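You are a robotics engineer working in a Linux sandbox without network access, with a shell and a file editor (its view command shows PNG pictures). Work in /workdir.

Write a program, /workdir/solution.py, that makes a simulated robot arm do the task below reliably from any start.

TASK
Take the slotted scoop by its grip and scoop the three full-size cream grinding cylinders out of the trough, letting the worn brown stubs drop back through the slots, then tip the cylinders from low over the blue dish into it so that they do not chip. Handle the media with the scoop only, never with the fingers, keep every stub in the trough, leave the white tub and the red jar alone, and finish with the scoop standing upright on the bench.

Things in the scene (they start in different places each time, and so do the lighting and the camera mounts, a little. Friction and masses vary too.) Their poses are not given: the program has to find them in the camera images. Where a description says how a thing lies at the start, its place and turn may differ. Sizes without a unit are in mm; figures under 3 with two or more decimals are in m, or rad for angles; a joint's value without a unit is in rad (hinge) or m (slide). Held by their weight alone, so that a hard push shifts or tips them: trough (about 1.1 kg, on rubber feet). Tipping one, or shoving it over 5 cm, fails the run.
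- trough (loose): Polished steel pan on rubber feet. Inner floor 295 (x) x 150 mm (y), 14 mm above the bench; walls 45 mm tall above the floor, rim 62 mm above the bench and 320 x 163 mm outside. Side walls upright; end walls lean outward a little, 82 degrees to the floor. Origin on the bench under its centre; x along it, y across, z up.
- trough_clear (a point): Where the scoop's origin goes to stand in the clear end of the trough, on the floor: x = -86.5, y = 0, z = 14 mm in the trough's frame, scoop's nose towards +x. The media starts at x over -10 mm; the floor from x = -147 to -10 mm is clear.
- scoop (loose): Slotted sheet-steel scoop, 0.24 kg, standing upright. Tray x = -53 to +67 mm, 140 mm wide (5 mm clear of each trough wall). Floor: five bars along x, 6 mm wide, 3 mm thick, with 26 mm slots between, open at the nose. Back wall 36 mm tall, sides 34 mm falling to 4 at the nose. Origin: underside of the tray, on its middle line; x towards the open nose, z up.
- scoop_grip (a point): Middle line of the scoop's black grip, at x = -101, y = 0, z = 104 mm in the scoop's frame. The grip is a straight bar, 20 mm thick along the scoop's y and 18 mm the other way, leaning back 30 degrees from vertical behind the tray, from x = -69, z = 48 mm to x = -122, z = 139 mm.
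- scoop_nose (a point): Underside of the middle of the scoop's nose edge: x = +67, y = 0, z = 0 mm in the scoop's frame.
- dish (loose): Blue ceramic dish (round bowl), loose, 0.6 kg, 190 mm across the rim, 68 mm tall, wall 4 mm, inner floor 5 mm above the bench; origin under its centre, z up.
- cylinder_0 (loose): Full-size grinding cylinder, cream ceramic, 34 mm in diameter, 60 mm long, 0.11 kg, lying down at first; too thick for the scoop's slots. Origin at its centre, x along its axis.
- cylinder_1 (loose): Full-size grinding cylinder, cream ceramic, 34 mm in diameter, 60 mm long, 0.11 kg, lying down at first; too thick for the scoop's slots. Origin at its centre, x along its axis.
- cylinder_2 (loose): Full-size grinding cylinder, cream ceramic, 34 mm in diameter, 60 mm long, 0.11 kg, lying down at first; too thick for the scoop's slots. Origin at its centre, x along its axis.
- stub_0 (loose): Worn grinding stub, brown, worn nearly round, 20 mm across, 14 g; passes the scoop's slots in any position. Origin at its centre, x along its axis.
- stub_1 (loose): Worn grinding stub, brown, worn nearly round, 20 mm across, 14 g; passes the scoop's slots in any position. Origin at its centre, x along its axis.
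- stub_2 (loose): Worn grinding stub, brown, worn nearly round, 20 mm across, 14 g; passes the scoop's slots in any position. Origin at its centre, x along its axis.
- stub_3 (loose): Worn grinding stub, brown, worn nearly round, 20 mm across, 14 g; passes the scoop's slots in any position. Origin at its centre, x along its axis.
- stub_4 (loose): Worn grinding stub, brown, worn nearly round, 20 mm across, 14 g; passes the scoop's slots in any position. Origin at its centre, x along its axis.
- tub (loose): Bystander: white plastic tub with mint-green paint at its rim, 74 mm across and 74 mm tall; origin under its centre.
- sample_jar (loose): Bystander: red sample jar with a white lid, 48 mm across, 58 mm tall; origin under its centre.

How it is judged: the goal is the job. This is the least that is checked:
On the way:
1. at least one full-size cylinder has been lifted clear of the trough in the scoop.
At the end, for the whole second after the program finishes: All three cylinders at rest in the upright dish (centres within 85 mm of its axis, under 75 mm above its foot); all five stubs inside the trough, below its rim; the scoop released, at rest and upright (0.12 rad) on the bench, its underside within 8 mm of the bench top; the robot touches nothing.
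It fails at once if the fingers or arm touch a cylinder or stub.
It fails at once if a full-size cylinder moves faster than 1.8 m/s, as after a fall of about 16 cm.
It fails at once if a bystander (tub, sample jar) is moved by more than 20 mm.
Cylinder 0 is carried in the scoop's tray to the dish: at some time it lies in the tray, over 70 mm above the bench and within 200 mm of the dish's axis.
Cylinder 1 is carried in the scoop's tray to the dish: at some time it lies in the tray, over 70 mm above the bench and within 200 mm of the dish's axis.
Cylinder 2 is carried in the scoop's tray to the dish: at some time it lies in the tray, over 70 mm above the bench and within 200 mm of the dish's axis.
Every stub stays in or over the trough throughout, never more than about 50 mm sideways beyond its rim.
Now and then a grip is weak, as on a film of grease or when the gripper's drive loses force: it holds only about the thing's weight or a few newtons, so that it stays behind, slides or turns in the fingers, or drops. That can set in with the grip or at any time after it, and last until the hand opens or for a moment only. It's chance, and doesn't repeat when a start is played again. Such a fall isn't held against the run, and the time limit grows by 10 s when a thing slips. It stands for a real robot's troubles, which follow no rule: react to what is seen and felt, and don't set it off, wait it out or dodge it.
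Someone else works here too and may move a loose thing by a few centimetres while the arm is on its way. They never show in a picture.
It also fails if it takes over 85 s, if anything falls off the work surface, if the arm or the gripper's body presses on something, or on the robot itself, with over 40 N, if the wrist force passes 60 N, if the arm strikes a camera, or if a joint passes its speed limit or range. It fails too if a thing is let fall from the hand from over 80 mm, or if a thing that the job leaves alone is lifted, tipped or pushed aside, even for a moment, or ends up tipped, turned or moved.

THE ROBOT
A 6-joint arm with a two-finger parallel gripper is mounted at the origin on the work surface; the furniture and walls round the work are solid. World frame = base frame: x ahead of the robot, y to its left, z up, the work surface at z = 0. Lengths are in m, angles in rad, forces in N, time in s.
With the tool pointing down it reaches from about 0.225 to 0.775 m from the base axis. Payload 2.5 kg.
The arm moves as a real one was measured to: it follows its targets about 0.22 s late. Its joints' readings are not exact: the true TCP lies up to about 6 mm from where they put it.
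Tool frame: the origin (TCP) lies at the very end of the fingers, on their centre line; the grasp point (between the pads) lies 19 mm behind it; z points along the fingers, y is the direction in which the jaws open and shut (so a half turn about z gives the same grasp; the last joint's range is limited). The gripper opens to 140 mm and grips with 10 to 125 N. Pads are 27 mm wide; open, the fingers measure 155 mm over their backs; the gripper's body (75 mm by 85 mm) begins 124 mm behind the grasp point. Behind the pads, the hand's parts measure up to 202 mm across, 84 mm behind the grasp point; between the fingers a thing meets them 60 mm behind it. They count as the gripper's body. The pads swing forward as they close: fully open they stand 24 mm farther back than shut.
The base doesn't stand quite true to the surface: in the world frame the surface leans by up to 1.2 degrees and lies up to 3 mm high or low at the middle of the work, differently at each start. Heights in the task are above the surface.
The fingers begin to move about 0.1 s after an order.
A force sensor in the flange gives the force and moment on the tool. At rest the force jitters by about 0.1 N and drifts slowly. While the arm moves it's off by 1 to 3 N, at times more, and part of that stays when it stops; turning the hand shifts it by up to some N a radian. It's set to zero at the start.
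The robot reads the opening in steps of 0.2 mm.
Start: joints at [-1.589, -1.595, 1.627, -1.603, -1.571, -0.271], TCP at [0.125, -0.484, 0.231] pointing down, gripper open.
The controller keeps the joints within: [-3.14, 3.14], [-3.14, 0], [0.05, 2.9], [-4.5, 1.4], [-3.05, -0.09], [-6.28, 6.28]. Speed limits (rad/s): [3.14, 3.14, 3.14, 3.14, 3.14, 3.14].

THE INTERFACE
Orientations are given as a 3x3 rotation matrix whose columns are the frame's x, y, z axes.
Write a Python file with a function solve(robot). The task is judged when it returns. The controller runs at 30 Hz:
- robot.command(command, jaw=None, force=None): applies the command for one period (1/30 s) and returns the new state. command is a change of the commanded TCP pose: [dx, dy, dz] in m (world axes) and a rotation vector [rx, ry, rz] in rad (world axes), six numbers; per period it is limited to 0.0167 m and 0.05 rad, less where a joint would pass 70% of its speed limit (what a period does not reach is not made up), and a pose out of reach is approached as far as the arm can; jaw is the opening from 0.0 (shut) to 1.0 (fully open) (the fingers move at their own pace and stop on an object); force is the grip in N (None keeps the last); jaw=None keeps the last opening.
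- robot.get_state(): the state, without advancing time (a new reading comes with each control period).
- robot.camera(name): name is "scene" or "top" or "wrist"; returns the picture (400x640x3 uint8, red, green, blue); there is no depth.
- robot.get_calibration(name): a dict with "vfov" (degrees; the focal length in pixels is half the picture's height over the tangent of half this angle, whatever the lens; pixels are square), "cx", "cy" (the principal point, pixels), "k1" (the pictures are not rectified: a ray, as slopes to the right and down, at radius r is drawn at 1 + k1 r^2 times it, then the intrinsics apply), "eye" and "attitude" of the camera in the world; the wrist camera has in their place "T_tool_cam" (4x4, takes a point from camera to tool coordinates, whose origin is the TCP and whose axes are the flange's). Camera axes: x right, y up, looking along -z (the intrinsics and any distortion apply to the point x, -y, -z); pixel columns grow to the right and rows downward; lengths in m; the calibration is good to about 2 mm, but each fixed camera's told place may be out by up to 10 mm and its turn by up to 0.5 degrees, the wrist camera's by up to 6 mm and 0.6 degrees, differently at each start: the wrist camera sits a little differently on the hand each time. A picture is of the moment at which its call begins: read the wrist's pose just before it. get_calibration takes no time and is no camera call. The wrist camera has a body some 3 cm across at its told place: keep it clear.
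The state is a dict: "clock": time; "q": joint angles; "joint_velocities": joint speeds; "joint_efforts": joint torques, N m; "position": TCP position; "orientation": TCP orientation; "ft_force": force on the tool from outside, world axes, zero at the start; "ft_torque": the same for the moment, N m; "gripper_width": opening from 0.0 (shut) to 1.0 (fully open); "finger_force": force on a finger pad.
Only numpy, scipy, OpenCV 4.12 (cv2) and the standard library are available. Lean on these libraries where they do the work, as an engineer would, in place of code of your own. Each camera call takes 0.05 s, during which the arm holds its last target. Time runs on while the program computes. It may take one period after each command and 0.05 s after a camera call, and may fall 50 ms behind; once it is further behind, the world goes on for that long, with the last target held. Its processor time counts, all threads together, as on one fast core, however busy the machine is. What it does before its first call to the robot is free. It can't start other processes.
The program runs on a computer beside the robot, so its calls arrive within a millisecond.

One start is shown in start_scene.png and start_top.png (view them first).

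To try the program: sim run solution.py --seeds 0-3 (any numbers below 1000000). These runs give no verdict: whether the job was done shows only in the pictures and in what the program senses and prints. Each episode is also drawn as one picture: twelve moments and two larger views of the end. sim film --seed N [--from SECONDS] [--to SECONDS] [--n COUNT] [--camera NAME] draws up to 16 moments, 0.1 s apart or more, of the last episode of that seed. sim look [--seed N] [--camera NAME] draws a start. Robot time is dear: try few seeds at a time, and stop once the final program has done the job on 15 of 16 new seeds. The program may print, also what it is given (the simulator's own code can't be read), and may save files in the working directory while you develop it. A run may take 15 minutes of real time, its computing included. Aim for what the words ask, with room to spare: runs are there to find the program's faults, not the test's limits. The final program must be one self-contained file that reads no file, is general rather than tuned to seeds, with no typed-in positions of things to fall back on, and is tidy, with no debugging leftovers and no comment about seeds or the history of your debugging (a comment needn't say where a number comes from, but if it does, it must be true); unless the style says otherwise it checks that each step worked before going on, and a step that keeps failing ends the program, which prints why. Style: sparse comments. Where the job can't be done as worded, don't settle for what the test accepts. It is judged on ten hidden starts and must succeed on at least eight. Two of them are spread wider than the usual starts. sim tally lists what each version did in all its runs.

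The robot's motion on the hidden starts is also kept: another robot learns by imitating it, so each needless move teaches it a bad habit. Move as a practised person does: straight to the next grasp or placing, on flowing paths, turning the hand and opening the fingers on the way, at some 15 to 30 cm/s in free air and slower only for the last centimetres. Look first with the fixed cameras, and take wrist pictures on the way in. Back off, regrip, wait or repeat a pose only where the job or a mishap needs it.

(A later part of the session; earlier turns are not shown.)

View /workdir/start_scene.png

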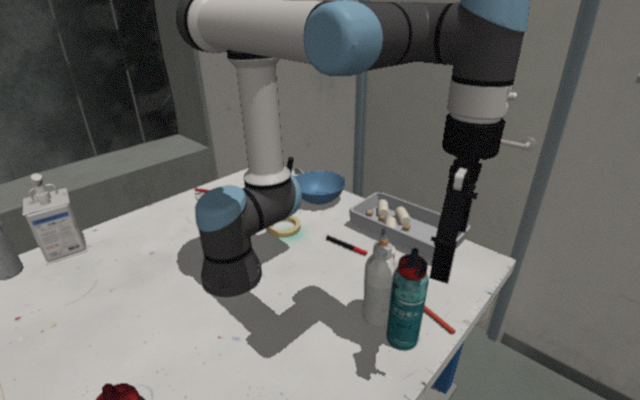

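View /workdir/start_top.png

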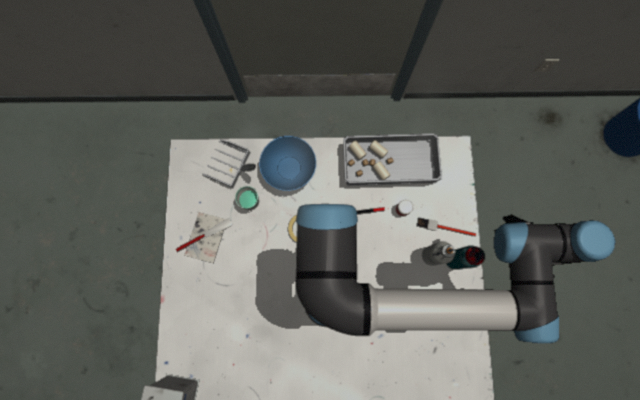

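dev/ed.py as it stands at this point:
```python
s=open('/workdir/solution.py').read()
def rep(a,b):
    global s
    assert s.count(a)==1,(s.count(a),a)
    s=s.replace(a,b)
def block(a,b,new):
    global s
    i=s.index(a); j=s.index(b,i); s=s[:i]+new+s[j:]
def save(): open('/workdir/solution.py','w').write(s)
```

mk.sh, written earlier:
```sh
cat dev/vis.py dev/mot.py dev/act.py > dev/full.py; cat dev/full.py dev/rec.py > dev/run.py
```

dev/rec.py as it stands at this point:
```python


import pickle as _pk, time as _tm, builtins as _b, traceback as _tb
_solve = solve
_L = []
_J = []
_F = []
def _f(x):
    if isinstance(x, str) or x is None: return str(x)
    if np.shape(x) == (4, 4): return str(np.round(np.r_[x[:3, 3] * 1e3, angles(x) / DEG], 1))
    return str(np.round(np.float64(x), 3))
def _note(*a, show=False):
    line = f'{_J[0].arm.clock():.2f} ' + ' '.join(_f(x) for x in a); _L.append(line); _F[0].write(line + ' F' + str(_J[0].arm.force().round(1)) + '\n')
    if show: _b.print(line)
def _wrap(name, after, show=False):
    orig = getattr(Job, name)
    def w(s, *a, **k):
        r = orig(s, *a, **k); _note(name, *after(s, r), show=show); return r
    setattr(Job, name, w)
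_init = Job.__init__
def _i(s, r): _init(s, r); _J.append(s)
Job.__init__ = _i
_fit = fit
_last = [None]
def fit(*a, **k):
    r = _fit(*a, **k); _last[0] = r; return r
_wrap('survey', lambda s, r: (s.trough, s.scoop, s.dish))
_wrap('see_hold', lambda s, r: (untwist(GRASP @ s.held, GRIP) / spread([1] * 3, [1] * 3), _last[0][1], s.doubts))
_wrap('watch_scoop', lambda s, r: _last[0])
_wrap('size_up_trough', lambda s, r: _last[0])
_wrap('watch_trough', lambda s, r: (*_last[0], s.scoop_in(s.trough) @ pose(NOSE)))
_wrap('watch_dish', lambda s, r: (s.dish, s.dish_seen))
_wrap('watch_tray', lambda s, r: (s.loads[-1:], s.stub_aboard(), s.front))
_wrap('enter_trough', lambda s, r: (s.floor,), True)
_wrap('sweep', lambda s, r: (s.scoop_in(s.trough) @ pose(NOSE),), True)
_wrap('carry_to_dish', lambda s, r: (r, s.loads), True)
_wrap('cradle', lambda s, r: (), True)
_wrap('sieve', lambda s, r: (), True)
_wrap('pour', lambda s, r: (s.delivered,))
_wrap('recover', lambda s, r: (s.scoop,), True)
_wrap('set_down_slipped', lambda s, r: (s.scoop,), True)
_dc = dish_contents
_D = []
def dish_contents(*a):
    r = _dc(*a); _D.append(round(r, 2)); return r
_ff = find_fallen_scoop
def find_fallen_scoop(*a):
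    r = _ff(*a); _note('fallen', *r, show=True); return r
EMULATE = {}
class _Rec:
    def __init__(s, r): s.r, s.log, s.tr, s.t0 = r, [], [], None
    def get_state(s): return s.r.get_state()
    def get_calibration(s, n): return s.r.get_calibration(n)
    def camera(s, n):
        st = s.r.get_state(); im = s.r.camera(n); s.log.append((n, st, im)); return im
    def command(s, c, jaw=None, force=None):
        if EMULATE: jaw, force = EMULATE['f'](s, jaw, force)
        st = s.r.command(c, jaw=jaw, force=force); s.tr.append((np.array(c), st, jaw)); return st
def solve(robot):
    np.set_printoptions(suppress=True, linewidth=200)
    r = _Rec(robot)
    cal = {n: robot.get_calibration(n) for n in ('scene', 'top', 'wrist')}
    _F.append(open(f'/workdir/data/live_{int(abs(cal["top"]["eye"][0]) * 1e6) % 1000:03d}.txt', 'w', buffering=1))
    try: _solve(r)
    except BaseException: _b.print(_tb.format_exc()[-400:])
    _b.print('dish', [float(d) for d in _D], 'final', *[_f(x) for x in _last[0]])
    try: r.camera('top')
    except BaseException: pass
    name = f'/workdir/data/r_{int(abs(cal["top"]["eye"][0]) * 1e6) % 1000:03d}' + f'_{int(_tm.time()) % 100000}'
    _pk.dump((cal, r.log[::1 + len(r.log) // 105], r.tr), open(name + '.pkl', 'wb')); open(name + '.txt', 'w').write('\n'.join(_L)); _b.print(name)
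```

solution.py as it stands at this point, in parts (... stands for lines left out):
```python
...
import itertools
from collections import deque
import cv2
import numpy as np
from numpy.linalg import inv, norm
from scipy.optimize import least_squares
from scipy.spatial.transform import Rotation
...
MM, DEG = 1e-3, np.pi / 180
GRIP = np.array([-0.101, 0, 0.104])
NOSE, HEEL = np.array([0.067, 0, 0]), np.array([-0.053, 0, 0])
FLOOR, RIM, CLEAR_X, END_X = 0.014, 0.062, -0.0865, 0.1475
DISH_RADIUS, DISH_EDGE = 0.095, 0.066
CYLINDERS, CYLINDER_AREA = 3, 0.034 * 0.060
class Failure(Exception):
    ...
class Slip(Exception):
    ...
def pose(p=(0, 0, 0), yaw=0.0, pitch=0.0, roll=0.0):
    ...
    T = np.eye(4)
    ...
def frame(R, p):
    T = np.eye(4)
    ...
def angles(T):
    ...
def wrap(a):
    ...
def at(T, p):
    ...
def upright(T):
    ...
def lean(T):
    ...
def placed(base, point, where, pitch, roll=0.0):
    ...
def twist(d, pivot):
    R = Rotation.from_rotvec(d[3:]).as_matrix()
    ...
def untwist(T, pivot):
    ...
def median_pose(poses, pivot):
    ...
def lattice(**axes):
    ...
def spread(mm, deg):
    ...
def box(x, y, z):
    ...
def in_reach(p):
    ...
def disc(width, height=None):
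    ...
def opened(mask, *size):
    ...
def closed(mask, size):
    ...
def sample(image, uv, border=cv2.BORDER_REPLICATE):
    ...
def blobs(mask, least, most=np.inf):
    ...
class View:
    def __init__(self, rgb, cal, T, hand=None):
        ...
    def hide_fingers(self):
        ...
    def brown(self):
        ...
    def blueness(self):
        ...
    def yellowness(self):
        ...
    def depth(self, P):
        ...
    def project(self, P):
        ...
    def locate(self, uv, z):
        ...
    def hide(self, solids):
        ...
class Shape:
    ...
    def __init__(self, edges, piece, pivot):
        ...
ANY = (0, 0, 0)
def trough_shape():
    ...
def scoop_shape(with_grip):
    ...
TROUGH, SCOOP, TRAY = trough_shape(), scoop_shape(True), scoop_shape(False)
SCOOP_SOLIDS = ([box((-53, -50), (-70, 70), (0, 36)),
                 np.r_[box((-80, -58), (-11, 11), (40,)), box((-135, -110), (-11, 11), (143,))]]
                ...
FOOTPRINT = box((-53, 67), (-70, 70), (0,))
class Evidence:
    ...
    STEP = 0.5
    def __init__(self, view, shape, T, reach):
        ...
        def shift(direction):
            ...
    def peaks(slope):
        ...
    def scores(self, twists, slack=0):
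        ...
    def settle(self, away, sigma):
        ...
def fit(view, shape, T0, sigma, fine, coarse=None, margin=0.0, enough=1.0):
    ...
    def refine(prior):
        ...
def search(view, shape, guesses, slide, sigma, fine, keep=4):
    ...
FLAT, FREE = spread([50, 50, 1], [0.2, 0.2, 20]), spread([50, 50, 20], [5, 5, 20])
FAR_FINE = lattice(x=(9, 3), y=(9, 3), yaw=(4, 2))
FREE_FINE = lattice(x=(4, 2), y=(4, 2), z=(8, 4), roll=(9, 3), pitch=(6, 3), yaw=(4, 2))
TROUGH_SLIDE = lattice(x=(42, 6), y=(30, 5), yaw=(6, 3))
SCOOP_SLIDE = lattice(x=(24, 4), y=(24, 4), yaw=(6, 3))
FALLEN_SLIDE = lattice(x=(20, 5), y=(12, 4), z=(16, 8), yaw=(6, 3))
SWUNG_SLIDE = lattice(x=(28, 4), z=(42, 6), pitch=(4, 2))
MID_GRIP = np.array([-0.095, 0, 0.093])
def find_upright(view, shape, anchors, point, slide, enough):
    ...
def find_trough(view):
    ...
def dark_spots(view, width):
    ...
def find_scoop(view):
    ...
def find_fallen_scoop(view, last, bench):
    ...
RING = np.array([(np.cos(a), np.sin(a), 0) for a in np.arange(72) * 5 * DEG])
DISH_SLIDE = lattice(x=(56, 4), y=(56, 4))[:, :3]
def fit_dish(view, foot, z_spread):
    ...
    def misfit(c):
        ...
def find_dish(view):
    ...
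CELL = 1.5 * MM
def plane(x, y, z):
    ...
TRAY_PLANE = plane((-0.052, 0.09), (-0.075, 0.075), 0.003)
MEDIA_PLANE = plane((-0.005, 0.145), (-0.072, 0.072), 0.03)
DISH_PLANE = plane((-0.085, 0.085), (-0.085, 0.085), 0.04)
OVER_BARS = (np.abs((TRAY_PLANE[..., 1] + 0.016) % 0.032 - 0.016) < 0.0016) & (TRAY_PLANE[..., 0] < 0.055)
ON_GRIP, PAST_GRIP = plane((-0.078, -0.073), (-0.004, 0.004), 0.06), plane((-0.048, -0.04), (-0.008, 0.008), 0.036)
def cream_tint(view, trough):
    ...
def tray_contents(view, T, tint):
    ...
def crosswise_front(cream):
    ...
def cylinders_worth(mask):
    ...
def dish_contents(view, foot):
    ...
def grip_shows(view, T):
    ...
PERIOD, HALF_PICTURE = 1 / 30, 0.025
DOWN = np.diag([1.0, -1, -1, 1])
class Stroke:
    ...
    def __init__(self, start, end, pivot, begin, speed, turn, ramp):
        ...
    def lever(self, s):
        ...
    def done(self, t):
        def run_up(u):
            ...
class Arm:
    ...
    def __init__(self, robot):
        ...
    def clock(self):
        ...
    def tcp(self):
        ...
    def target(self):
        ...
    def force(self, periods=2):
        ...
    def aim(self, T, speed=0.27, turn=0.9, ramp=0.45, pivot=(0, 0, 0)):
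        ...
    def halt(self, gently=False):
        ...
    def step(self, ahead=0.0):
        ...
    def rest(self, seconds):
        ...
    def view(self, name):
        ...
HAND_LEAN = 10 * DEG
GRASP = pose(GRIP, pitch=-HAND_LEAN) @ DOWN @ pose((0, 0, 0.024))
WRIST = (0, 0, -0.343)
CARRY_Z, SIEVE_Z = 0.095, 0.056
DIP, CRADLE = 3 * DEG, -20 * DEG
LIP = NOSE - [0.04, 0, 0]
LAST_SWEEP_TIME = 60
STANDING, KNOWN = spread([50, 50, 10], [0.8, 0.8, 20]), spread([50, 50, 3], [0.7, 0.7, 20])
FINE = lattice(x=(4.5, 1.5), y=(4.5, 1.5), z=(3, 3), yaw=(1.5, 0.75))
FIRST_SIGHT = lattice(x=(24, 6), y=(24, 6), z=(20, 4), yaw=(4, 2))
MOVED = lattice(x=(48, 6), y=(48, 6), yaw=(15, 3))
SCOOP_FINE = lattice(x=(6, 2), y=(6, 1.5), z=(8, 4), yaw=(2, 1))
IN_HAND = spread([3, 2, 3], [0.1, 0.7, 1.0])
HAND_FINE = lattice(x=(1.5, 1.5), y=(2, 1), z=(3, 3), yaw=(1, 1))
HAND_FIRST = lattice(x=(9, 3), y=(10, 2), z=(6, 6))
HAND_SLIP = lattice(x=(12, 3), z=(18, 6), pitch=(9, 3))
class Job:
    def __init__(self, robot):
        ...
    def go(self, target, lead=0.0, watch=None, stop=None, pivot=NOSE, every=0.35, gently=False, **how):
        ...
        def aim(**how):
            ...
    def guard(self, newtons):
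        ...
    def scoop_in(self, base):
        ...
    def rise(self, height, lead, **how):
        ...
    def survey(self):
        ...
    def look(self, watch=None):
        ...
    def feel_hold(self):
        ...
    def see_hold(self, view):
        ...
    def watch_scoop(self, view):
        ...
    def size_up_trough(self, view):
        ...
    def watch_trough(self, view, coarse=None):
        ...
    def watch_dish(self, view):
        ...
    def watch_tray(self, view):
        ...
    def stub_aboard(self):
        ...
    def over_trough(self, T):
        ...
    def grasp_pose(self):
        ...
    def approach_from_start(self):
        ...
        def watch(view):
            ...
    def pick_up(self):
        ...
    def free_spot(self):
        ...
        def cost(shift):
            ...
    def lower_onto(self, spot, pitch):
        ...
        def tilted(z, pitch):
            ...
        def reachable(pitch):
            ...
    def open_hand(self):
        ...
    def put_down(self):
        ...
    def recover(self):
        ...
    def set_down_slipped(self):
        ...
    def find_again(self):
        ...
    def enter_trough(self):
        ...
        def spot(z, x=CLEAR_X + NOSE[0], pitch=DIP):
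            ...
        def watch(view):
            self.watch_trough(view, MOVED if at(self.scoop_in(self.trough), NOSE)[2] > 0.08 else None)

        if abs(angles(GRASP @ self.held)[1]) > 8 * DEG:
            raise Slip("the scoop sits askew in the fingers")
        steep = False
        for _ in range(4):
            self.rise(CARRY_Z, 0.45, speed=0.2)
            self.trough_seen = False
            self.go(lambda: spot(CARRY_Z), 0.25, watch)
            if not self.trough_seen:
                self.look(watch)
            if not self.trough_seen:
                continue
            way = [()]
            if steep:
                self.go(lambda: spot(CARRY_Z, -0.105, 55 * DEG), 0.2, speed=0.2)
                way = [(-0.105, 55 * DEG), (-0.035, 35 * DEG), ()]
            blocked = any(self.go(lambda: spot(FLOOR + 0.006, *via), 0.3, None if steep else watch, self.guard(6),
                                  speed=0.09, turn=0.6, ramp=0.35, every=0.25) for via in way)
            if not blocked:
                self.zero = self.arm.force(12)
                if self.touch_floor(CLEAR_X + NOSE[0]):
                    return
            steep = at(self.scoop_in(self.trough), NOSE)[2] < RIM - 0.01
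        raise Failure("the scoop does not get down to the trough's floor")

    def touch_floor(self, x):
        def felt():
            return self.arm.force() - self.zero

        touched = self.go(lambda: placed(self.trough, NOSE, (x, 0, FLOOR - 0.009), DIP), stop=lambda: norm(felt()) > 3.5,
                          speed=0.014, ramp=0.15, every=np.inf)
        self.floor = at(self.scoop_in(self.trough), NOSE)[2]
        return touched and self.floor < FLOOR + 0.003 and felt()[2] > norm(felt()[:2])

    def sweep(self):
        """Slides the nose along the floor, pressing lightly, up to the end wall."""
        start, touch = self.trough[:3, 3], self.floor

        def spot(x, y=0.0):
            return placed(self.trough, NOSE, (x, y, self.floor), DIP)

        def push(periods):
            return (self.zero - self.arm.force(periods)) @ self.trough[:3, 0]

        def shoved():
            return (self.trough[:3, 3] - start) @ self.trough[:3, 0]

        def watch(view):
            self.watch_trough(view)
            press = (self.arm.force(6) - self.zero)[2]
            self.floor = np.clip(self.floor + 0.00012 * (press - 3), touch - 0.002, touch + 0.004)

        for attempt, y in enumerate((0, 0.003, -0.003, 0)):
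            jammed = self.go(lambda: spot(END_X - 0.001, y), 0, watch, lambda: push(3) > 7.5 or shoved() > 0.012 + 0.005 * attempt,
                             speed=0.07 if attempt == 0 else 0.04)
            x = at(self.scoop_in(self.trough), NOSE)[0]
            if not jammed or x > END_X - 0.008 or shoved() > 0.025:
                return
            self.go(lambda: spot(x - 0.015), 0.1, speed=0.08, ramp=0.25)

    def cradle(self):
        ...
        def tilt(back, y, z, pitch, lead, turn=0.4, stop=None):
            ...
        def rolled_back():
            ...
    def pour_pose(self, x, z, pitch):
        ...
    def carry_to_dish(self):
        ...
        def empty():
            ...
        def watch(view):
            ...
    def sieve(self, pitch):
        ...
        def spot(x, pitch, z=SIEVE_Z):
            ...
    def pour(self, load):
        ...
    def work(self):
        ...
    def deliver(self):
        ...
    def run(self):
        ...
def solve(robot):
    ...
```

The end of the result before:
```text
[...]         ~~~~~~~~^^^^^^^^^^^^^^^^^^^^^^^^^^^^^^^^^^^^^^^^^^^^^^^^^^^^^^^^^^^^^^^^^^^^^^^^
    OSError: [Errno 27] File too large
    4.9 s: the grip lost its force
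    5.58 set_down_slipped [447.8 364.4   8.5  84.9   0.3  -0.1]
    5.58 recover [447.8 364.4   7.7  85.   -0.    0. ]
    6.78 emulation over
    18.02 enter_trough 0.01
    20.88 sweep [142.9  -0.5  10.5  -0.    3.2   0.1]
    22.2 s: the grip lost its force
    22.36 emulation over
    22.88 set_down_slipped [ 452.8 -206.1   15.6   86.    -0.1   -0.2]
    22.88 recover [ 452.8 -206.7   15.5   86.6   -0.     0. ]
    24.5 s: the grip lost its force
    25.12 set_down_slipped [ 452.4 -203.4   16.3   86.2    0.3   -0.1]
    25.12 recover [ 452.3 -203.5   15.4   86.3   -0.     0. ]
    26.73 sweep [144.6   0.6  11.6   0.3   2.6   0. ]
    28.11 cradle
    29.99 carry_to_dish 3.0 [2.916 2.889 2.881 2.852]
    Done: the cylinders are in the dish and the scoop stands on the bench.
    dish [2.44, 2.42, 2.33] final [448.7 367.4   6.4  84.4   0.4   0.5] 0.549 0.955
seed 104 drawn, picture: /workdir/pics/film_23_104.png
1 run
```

```bash
cd /workdir && sed -i "s#len(r.log) // 105#len(r.log) // 78#" dev/rec.py; f=$(ls -t data/live* | head -1); awk '$1>4 && $1<18.5' $f | cut -c1-150; sim film --seed 104 --from 5.5 --to 16 --n 16; sim tally | tail -3
```

```text
4.03 watch_scoop [448.2 366.1   6.8  84.9   0.6   0.4] 0.474 0.955 F[-1.6  0.3 -1.4]
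4.67 see_hold [-0.47   0.874  0.835  0.023  0.123 -0.194] 0.409 0.0 F[-2.9 -0.6  6.2]
5.58 set_down_slipped [447.8 364.4   8.5  84.9   0.3  -0.1] F[-1.9  0.9  0.2]
5.58 watch_scoop [447.8 364.4   7.7  85.    0.5   0.3] 0.482 0.955 F[-1.9  0.9  0.2]
5.58 recover [447.8 364.4   7.7  85.   -0.    0. ] F[-1.9  0.9  0.2]
5.89 watch_scoop [447.8 364.6   7.7  85.    0.2   0.3] 0.461 0.955 F[-1.7  1.4  0.5]
6.78 emulation over F[-2.1  1.5  0.4]
6.97 see_hold [ 0.749  0.76   1.656  0.019  0.421 -0.225] 0.403 0.0 F[-2.4  1.1  5. ]
7.36 see_hold [ 0.725  0.608  1.262  0.017  0.509 -0.232] 0.425 0.0 F[-2.5  1.5 -3.8]
7.74 see_hold [ 0.741  0.535  0.958  0.016  0.597 -0.231] 0.428 0.0 F[-1.4  1.  -1.6]
7.74 watch_trough [ 446.1 -269.9    2.    84.7   -0.1    0.3] 0.0 0.0 [694.2  56.7  71.1   0.3   0.3  -0.3] F[-1.4  1.  -1.6]
8.16 see_hold [ 0.903  0.534  0.907  0.016  0.618 -0.239] 0.441 0.0 F[-2.5  1.2 -0.3]
8.16 watch_trough [ 446.1 -269.9    2.    84.7   -0.1    0.3] 0.0 0.0 [617.   50.2  96.4   0.2   0.5  -0.3] F[-2.5  1.2 -0.3]
8.57 see_hold [ 0.903  0.535  0.906  0.017  0.618 -0.263] 0.5 0.0 F[-2.2  1.2 -0.3]
8.57 watch_trough [ 443.3 -270.1    2.3   85.8   -0.1    0.3] 0.209 0.227 [506.4  41.   97.1   0.2   0.9  -0.2] F[-2.2  1.2 -0.3]
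8.96 see_hold [ 0.456  0.552  0.6    0.016  0.507 -0.268] 0.541 0.0 F[-2.1  1.5 -1.9]
8.96 watch_trough [ 446.  -245.9    2.    84.    -0.1    0.2] 0.423 0.302 [379.1  35.2  96.9   0.9   1.2  -0.1] F[-2.1  1.5 -1.9]
9.38 see_hold [ 0.455  0.552  0.501  0.015  0.507 -0.268] 0.436 0.0 F[-2.2  2.  -1.4]
9.38 watch_trough [ 448.3 -242.6    2.9   84.7   -0.     0.2] 0.328 0.482 [275.5  25.2  95.5  -0.2   1.7  -0.1] F[-2.2  2.  -1.4]
9.79 see_hold [ 0.799  0.504  0.49   0.016  0.563 -0.217] 0.443 0.0 F[-1.8  1.9 -0.8]
9.79 watch_trough [ 446.4 -270.7    2.1   84.6   -0.5    0.3] 0.477 0.759 [206.2  17.6  95.4  -0.1   2.5  -0.1] F[-1.8  1.9 -0.8]
10.21 see_hold [ 0.935  0.383  0.496  0.015  0.57  -0.171] 0.381 0.0 F[-2.2  1.9 -2.3]
10.21 watch_trough [ 447.5 -271.2    2.6   84.7   -0.4    0.2] 0.502 0.793 [83.   7.  95.7  0.1  2.8 -0. ] F[-2.2  1.9 -2.3]
10.53 see_hold [ 0.935  0.383  0.499  0.016  0.563 -0.171] 0.364 0.0 F[-1.9  0.4 -1.2]
10.53 watch_trough [ 448.2 -271.9    3.8   84.7   -0.3    0.2] 0.533 0.403 [ 0.6  2.4 93.4 -0.1  3.   0.1] F[-1.9  0.4 -1.2]
10.84 see_hold [ 0.94   0.296  0.919  0.015  0.57  -0.169] 0.344 0.0 F[-2.1  0.6 -2.1]
10.84 watch_trough [ 448.3 -272.1    3.9   84.8   -0.4    0.1] 0.542 0.373 [-17.5   0.7  81.4  -0.2   3.    0.1] F[-2.1  0.6 -2.1]
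11.16 see_hold [ 1.047  0.296  0.918  0.014  0.555 -0.088] 0.334 0.0 F[-1.5  0.7 -2. ]
11.16 watch_trough [ 447.9 -272.2    3.8   84.6   -0.4    0.2] 0.537 0.368 [-19.   -0.1  55.8   0.2   3.    0. ] F[-1.5  0.7 -2. ]
12.24 see_hold [ 1.066  0.332  0.869  0.014  0.555 -0.088] 0.313 0.0 F[-2.2  3.5  1.2]
12.66 see_hold [ 1.063  0.365  0.582  0.014  0.555 -0.17 ] 0.351 0.0 F[-2.4  0.6 -2.8]
12.88 see_hold [ 0.874  0.439  0.616  0.014  0.566 -0.17 ] 0.351 0.0 F[-2.6  1.2 -3. ]
12.88 watch_trough [ 448.  -272.1    3.9   84.6   -0.4    0.2] 0.536 0.371 [-19.2   0.   54.2  -0.1   3.    0. ] F[-2.6  1.2 -3. ]
13.29 see_hold [ 0.804  0.596  0.617  0.016  0.566 -0.237] 0.382 0.0 F[-2.4  1.1 -3. ]
13.71 see_hold [ 0.267  0.594  0.62   0.015  0.437 -0.316] 0.441 0.0 F[-1.6  1.1 -1.2]
14.12 see_hold [ 0.19   0.595  0.628  0.015  0.377 -0.338] 0.379 0.0 F[-2.1  1.2 -1. ]
14.44 see_hold [ 0.19   0.594  0.597  0.015  0.377 -0.316] 0.349 0.0 F[-1.1  1.1 -2.7]
14.76 see_hold [ 0.166  0.559  0.589  0.015  0.421 -0.306] 0.32 0.0 F[-2.9  1.  -2.3]
15.07 see_hold [ 0.133  0.537  0.589  0.016  0.421 -0.278] 0.361 0.0 F[-2.3  0.8 -1.8]
15.39 see_hold [ 0.126  0.49   0.999  0.015  0.484 -0.261] 0.355 0.0 F[-2.3  1.1 -3.1]
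15.71 see_hold [ 0.101  0.356  1.076  0.014  0.423 -0.175] 0.411 0.0 F[-2.6  0.9 -1.7]
16.02 see_hold [ 0.127  0.31   1.191  0.014  0.464 -0.172] 0.363 0.0 F[-3.3  0.6 -1.5]
16.34 see_hold [ 0.204  0.355  1.191  0.013  0.464 -0.175] 0.405 0.0 F[-2.9  0.6 -1.8]
16.66 see_hold [ 0.208  0.369  1.027  0.012  0.464 -0.182] 0.385 0.0 F[-1.8  0.3 -1.9]
16.98 see_hold [ 0.207  0.448  0.848  0.011  0.388 -0.219] 0.373 0.0 F[-0.6  0.5 -0.9]
18.02 enter_trough 0.01 F[-2.3  0.1  3. ]
18.06 see_hold [ 0.468  0.448  0.847  0.013  0.383 -0.219] 0.321 0.0 F[-2.6 -0.6  5.8]
18.06 watch_trough [ 447.6 -272.5    3.2   84.6   -0.4    0.2] 0.531 0.441 [-18.9  -0.5  10.2   0.    3.1  -0. ] F[-2.6 -0.6  5.8]
18.44 see_hold [ 1.015  0.581  1.114  0.013  0.354 -0.274] 0.321 0.0 F[-3.2 -5.6  9.3]
18.44 watch_trough [ 447.6 -272.3    3.1   84.6   -0.5    0.2] 0.545 0.448 [-16.5  -0.8  10.9  -0.1   3.2  -0.1] F[-3.2 -5.6  9.3]
picture: /workdir/pics/part_7_104.png
version 12, dev/runB.py: 1 runs, on seeds 103; peak wrist force 15 N, highest fall 25 mm, largest shift of a thing to be left alone 0 mm
version 13, dev/runB.py: 1 runs, on seeds 104; peak wrist force 18 N, highest fall 29 mm, largest shift of a thing to be left alone 0 mm
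The program as it stands hasn't run.
```

```bash
cd /workdir && python3 - <<'EOF'
import pickle,glob,numpy as np,re,os
np.set_printoptions(precision=1,suppress=True,linewidth=200)
for fn in sorted(glob.glob('data/r_[0-9][0-9][0-9]_*.txt')):
    try: cal,log,tr=pickle.load(open(fn[:-3]+'pkl','rb'))
    except Exception: continue
    t=np.array([x[1]['clock'] for x in tr]);F=np.array([x[1]['ft_force'] for x in tr]);Z=np.array([x[1]['position'][2] for x in tr])
    for line in open(fn):
        if 'enter_trough' in line:
            te=float(line.split()[0]);i=np.argmin(abs(t-te));z=F[i-42:i-30].mean(0);d=F-z
            R=tr[i][1]['orientation'];ax=R[:,0]*[1,1,0];ax/=np.linalg.norm(ax);ay=np.cross([0,0,1],ax)
            print(fn[7:16],line.split()[2],'felt',np.array([d[i-1:i+1].mean(0)@a for a in (ax,ay,[0,0,1])]),'before: max|lat|',np.linalg.norm(d[i-30:i-6,:2],axis=1).max().round(1),'z',d[i-30:i-6,2].min().round(1),d[i-30:i-6,2].max().round(1),'Fz',d[i-5:i+6,2])
EOF
```

```text
112_20077 0.009 felt [-1.4  0.   4.7] before: max|lat| 1.4 z -1.0 1.2 Fz [1.1 0.8 1.6 3.  4.1 5.4 6.4 7.4 6.8 5.9 6. ]
150_19520 0.009 felt [-0.3 -0.1  4.4] before: max|lat| 1.4 z -1.5 0.6 Fz [-0.5 -1.   1.2  2.1  3.7  5.1  6.3  6.7  6.1  5.6  5.2]
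165_20106 0.011 felt [-0.9  0.4  4.3] before: max|lat| 2.0 z -1.1 0.6 Fz [0.  0.  1.3 2.3 3.6 5.1 5.9 6.7 6.4 5.4 5.4]
165_20354 0.011 felt [-0.   0.4  3.9] before: max|lat| 2.3 z -1.3 0.6 Fz [ 0.3 -0.   0.7  2.1  3.1  4.6  5.7  6.6  5.8  5.2  5.4]
389_21254 0.01 felt [-0.8 -0.1  3.4] before: max|lat| 1.6 z -0.5 1.2 Fz [0.4 0.1 0.1 1.2 2.6 4.3 5.5 7.2 6.3 5.9 5.3]
389_21254 0.01 felt [-0.9 -0.1  3.5] before: max|lat| 1.5 z -1.3 0.5 Fz [0.1 0.3 0.8 1.7 3.1 3.9 5.3 6.5 5.7 5.4 4.9]
389_21254 0.01 felt [-1.4  0.   3.1] before: max|lat| 1.5 z -1.5 0.6 Fz [-0.8 -0.8 -0.4  0.8  2.4  3.8  5.6  6.7  5.9  5.2  5. ]
462_19567 0.02 felt [5.6 0.7 4.2] before: max|lat| 1.9 z -0.3 1.6 Fz [ 0.2 -0.3  0.1  0.   3.   5.4  7.1  7.   5.   4.   3. ]
462_20156 0.012 felt [-1.1  0.1  5.2] before: max|lat| 1.7 z -1.2 1.3 Fz [0.2 0.6 1.4 3.1 4.4 6.  7.2 8.6 7.8 6.9 6.8]
462_20405 0.012 felt [-1.1  0.4  4.7] before: max|lat| 1.8 z -1.3 0.7 Fz [-0.  -0.3  0.7  2.   3.7  5.7  7.1  8.5  7.6  6.9  6.3]
600_19489 0.011 felt [-0.6  1.   3.3] before: max|lat| 1.7 z -1.1 0.3 Fz [-0.  -0.   0.6  1.6  2.7  3.9  5.2  5.9  5.   4.7  4.7]
768_20124 0.011 felt [-0.  -0.1  3.4] before: max|lat| 1.2 z -1.7 0.7 Fz [ 0.3 -0.  -0.4  1.1  2.5  4.3  5.8  7.4  6.7  5.7  5.3]
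906_21089 0.01 felt [-1.3 -0.3  3.8] before: max|lat| 1.0 z -0.6 1.0 Fz [1.2 1.2 0.7 2.  3.3 4.3 6.1 6.8 6.3 6.3 6.1]
```

```bash
cd /workdir && sim film --seed 104 --from 11.5 --to 12.6 --n 4 --camera wrist; sim film --seed 104 --from 11.8 --to 18 --n 12 --camera top
```

```text
picture: /workdir/pics/part_8_104.png
picture: /workdir/pics/part_9_104.png
```

View /workdir/pics/part_8_104.png

View /workdir/pics/part_9_104.png

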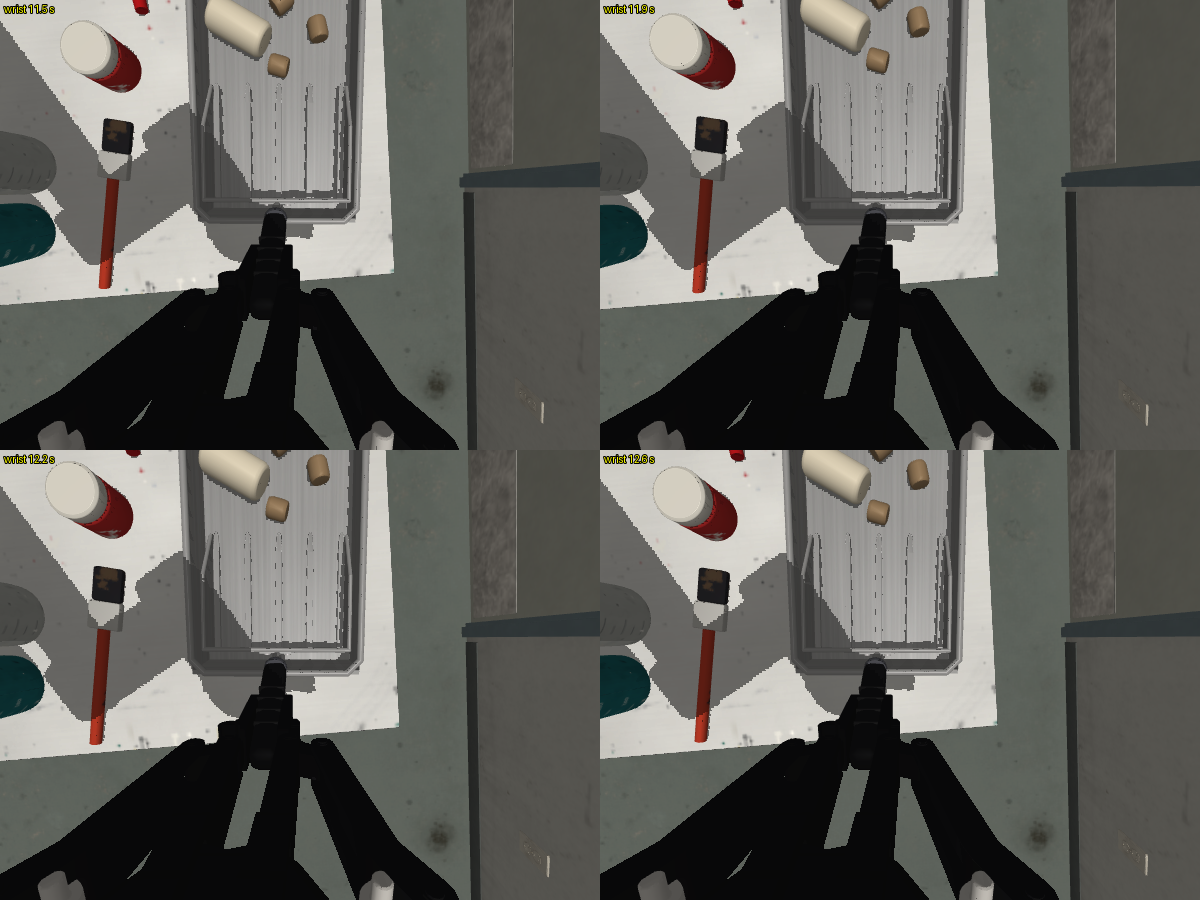

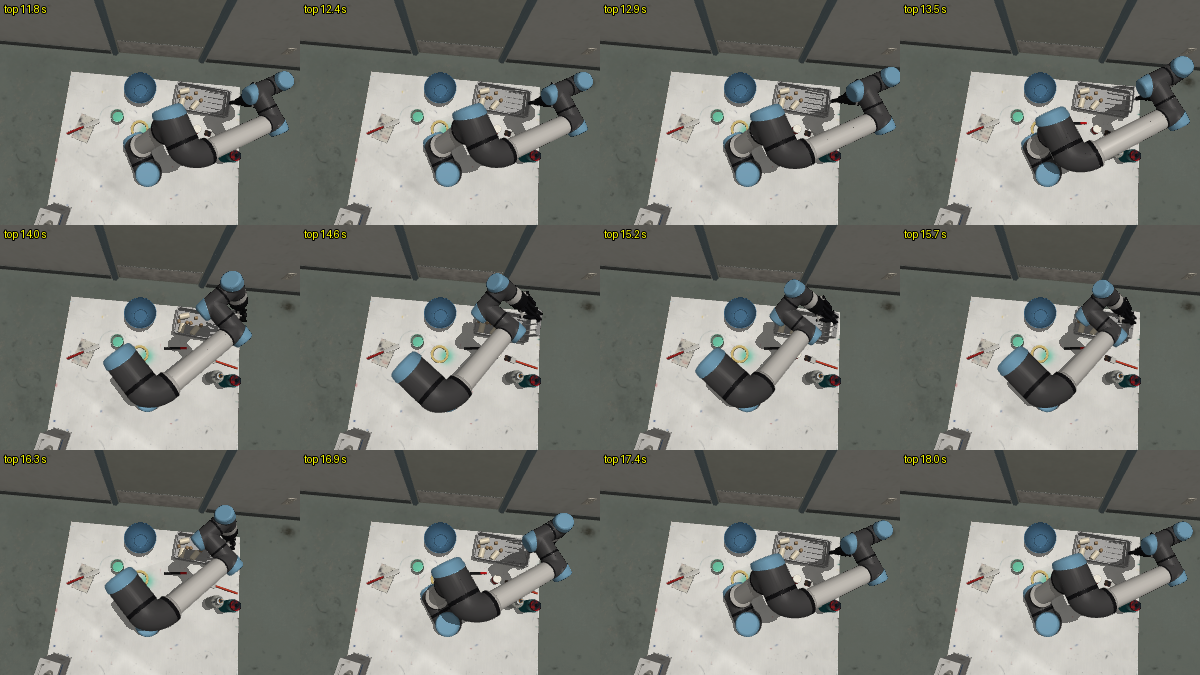

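```bash
cd /workdir && cat > /tmp/e5.py <<'EOF'
import sys; sys.path.insert(0,'dev')
from ed import *
block("    def touch_floor(self, x):", "    def sweep(self):", '''    def touch_floor(self):
        """Down and forward, which takes the grip away from the rim behind it."""
        def felt():
            return self.arm.force() - self.zero

        self.zero = self.arm.force(12)
        self.go(lambda: placed(self.trough, NOSE, (CLEAR_X + NOSE[0] + 0.015, 0, FLOOR - 0.009), DIP),
                stop=lambda: felt()[2] > 3.2 or norm(felt()) > 7, speed=0.02, ramp=0.15, every=np.inf)
        self.floor = at(self.scoop_in(self.trough), NOSE)[2]
        return self.floor < FLOOR + 0.003 and felt()[2] > 3

''')
rep('''            if not blocked:
                self.zero = self.arm.force(12)
                if self.touch_floor(CLEAR_X + NOSE[0]):
                    return
''','''            if not blocked and self.touch_floor():
                return
''')
save()
EOF
python3 /tmp/e5.py; sh mk.sh && (cat dev/run.py; echo "PLAN=[('enter_trough',1.5,0.6,'drop')]"; cat dev/emuB.py) > dev/runB.py && sim run dev/runB.py --seeds 105
```

```text
seed 105: ran (30.98 s, 0.45 s of it while the program computed)
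  peaks (forces smoothed over 0.04 s; joint_speed as a share of its limit): {'wrist_N': 21.77, 'joint_speed': 0.29}; upsets: ['scoop was moved 29 mm at 3.4 s']
  printed:
    6.3 s: the grip lost its force
    6.64 emulation over
    6.8 s: the scoop left the fingers
    8.38 fallen [476.2 -40.    6.2  94.9   2.4   0.3] 0.452
    9.43 recover [476.  -36.4   6.8  95.   -0.    0. ]
    14.87 enter_trough 0.01
    17.55 sweep [142.2   0.1  11.6   0.1   3.3   0. ]
    18.88 cradle
    22.23 carry_to_dish 3.0 [2.871 2.892 2.906 2.891 2.87  2.829 2.884 2.857 2.768]
    Done: the cylinders are in the dish and the scoop stands on the bench.
    dish [1.55, 1.28, 2.62] final [490.2  99.6   6.2  92.    1.6   0.6] 0.439 0.955
    /workdir/data/r_674_21744
seed 105 drawn, picture: /workdir/pics/film_24_105.png
1 run
```

```bash
cd /workdir && awk '$1>5.5 && $1<11.5' data/r_674*.txt | cut -c1-150; python3 dev/plot.py 674 5.5 18 12; sim tally | tail -2
```

View /workdir/m.png

View /workdir/pics/film_24_105.png

```text
5.79 see_hold [ 2.599 -5.307  0.656  0.005  0.481  1.199] 0.394 0.0
5.79 watch_trough [ 428.9 -293.2    9.7   91.5    0.3    0.3] 0.186 0.056 [387.4 -52.1  92.3   1.9   0.4  -0.2]
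6.17 see_hold [ 2.645 -5.293  0.656  0.004  0.509  1.161] 0.357 0.0
6.17 watch_trough [ 438.1 -299.     9.4   90.1    0.3    0.5] 0.526 0.382 [283.8 -28.7  94.1   1.7   1.   -0.3]
6.64 emulation over
8.38 fallen [476.2 -40.    6.2  94.9   2.4   0.3] 0.452
8.80 watch_scoop [476.  -36.1   6.1  95.1  -1.3   0.2] 0.482 0.94
9.22 watch_scoop [476.  -36.4   6.8  95.   -0.9   0.2] 0.454 0.955
9.43 recover [476.  -36.4   6.8  95.   -0.    0. ]
9.53 watch_scoop [475.6 -34.8   5.3  94.9   0.9   0.3] 0.415 0.955
9.85 watch_scoop [475.4 -35.1   4.8  95.1   1.2   0.2] 0.398 0.955
10.17 watch_scoop [475.4 -35.8   5.   95.    1.2   0.3] 0.452 0.955
10.48 watch_scoop [475.5 -36.    6.   95.    0.6   0.2] 0.448 0.955
11.00 see_hold [ 1.67  -5.21   2.58   0.004  0.776  1.244] 0.367 0.0
11.42 see_hold [ 1.625 -5.414  2.434  0.002  0.901  1.308] 0.402 0.0
version 14, dev/runB.py: 1 runs, on seeds 105; peak wrist force 22 N, highest fall 26 mm, largest shift of a thing to be left alone 0 mm
The program as it stands hasn't run.
```

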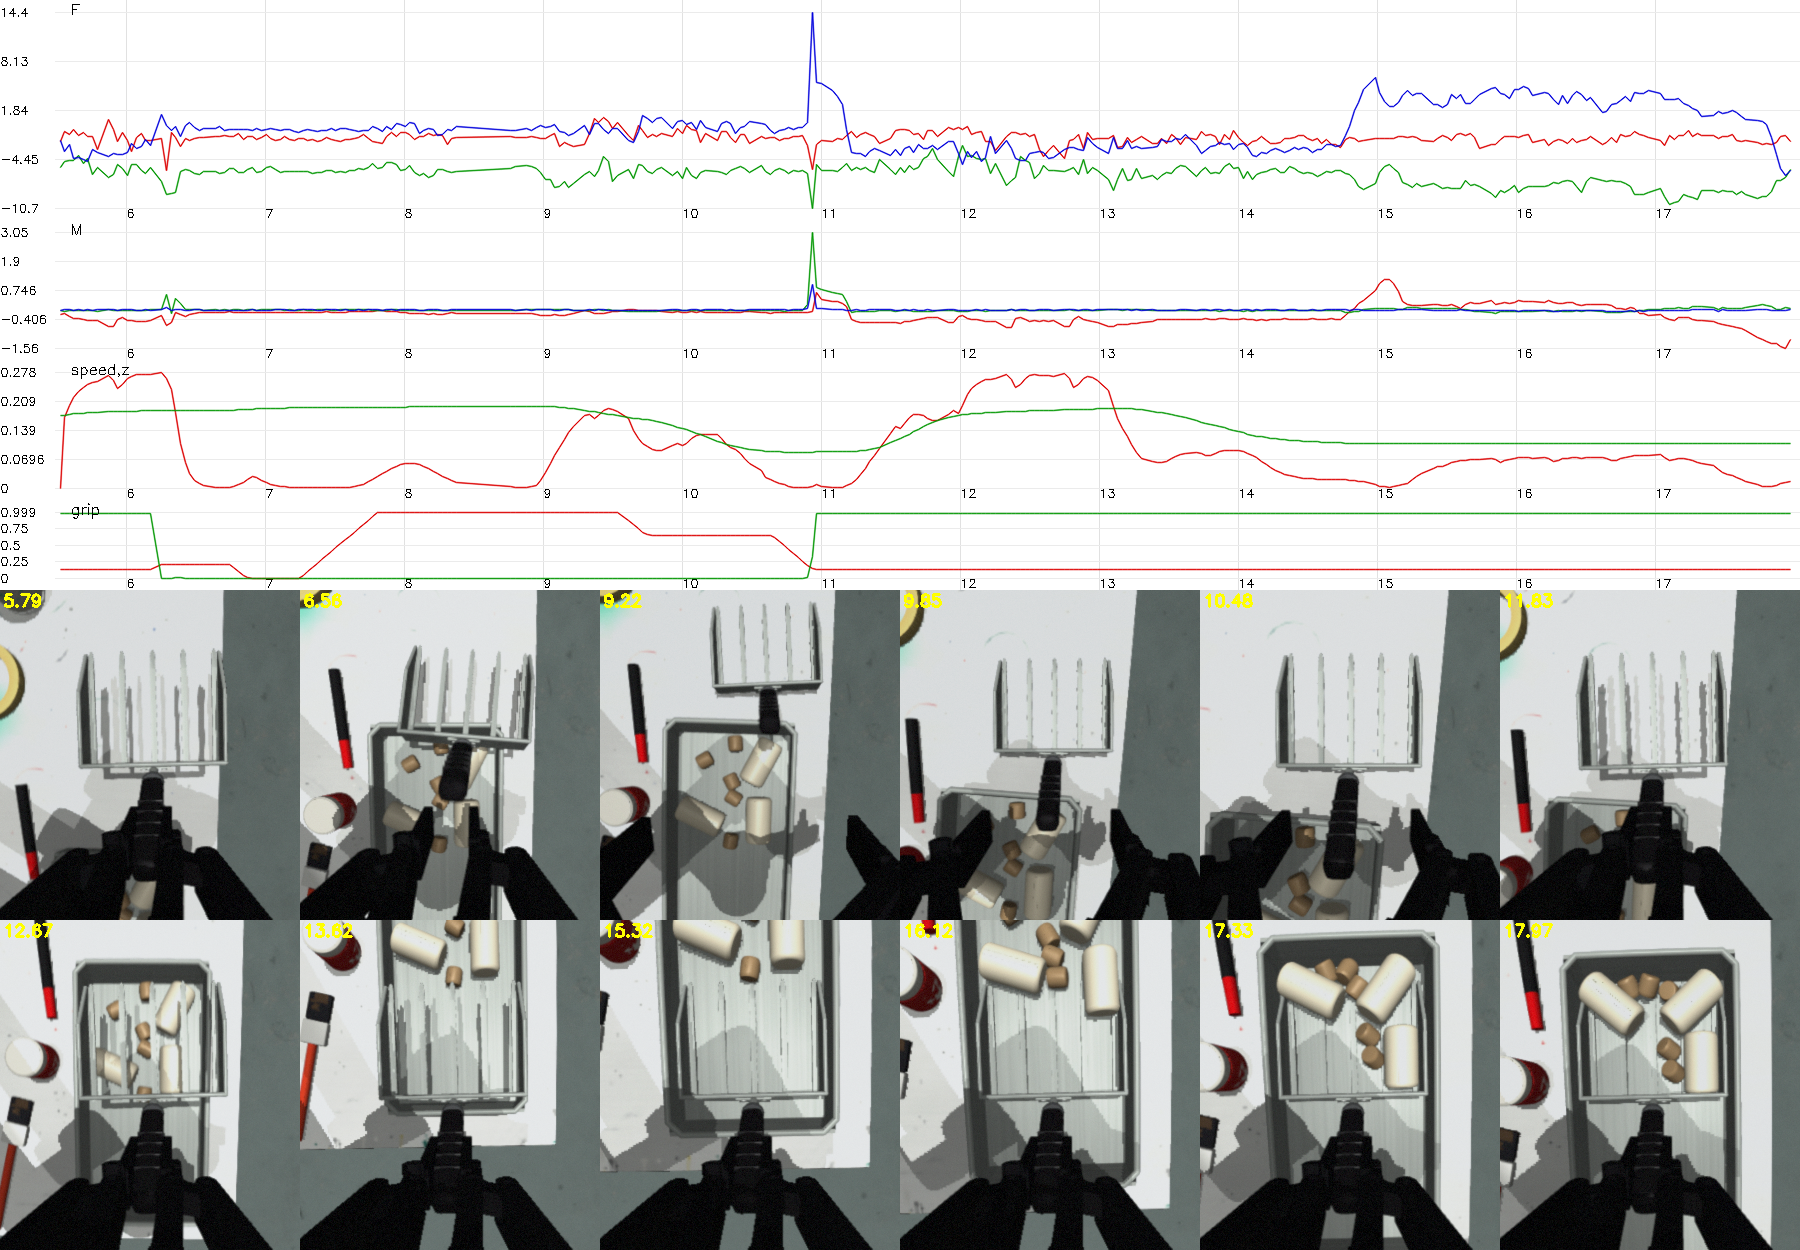

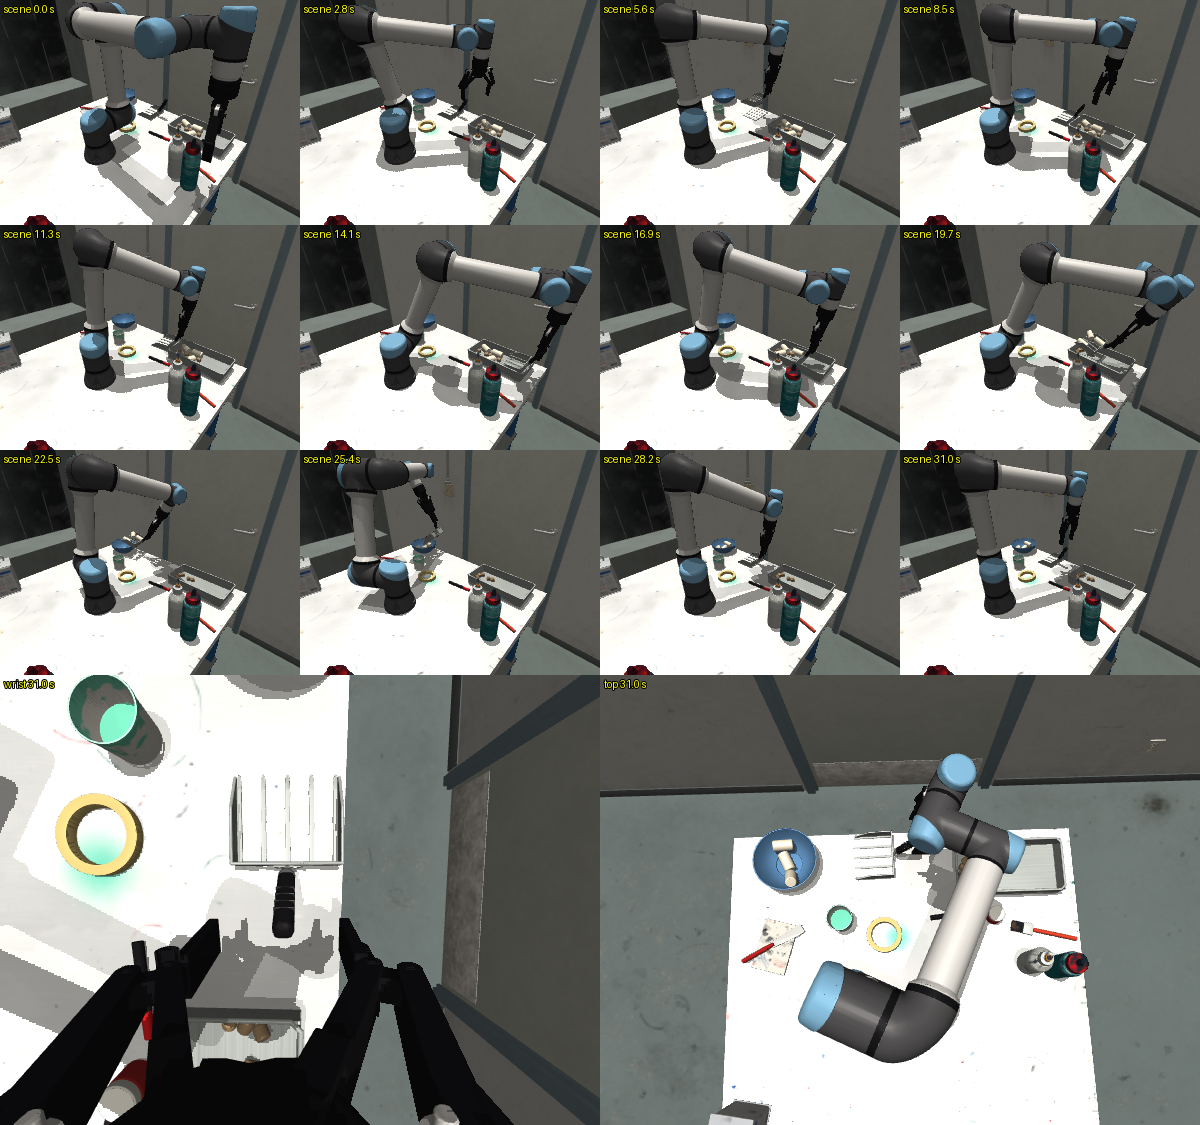

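```bash
cd /workdir && (cat dev/run.py; echo "PLAN=[('enter_trough',2.3,0.6,'drop'),('pour',0.9,99,'weak')]"; cat dev/emuB.py) > dev/runB.py && sim run dev/runB.py --seeds 106
```

```text
seed 106: ran (36.16 s, 0.82 s of it while the program computed)
  peaks (forces smoothed over 0.04 s; joint_speed as a share of its limit): {'wrist_N': 18.38, 'joint_speed': 0.32}
  printed:
    7.0 s: the grip lost its force
    7.46 emulation over
    7.7 s: the scoop left the fingers
    9.26 fallen [454.9 -19.7   8.1  88.7   0.3  -0.6] 0.557
    10.72 recover [454.8 -19.1   7.9  88.8  -0.    0. ]
    16.12 enter_trough 0.01
    18.81 sweep [142.2  -0.5  10.7  -0.1   3.4  -0.1]
    20.19 cradle
    22.11 carry_to_dish 3.0 [2.831 2.827 2.836 2.829]
    23.2 s: the grip lost its force
    27.38 emulation over
    27.68 set_down_slipped [478.2 331.   22.6  72.1   4.1   0.1]
    27.68 recover [477.8 323.7  13.1  72.8  -0.    0. ]
    31.16 carry_to_dish 0.0 [0. 0. 0.]
    Done: the cylinders are in the dish and the scoop stands on the bench.
    dish [] final [478.4 331.8  10.7  71.9   0.6   0. ] 0.488 0.955
    /workdir/data/r_745_21931
seed 106 drawn, picture: /workdir/pics/film_25_106.png
1 run
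```

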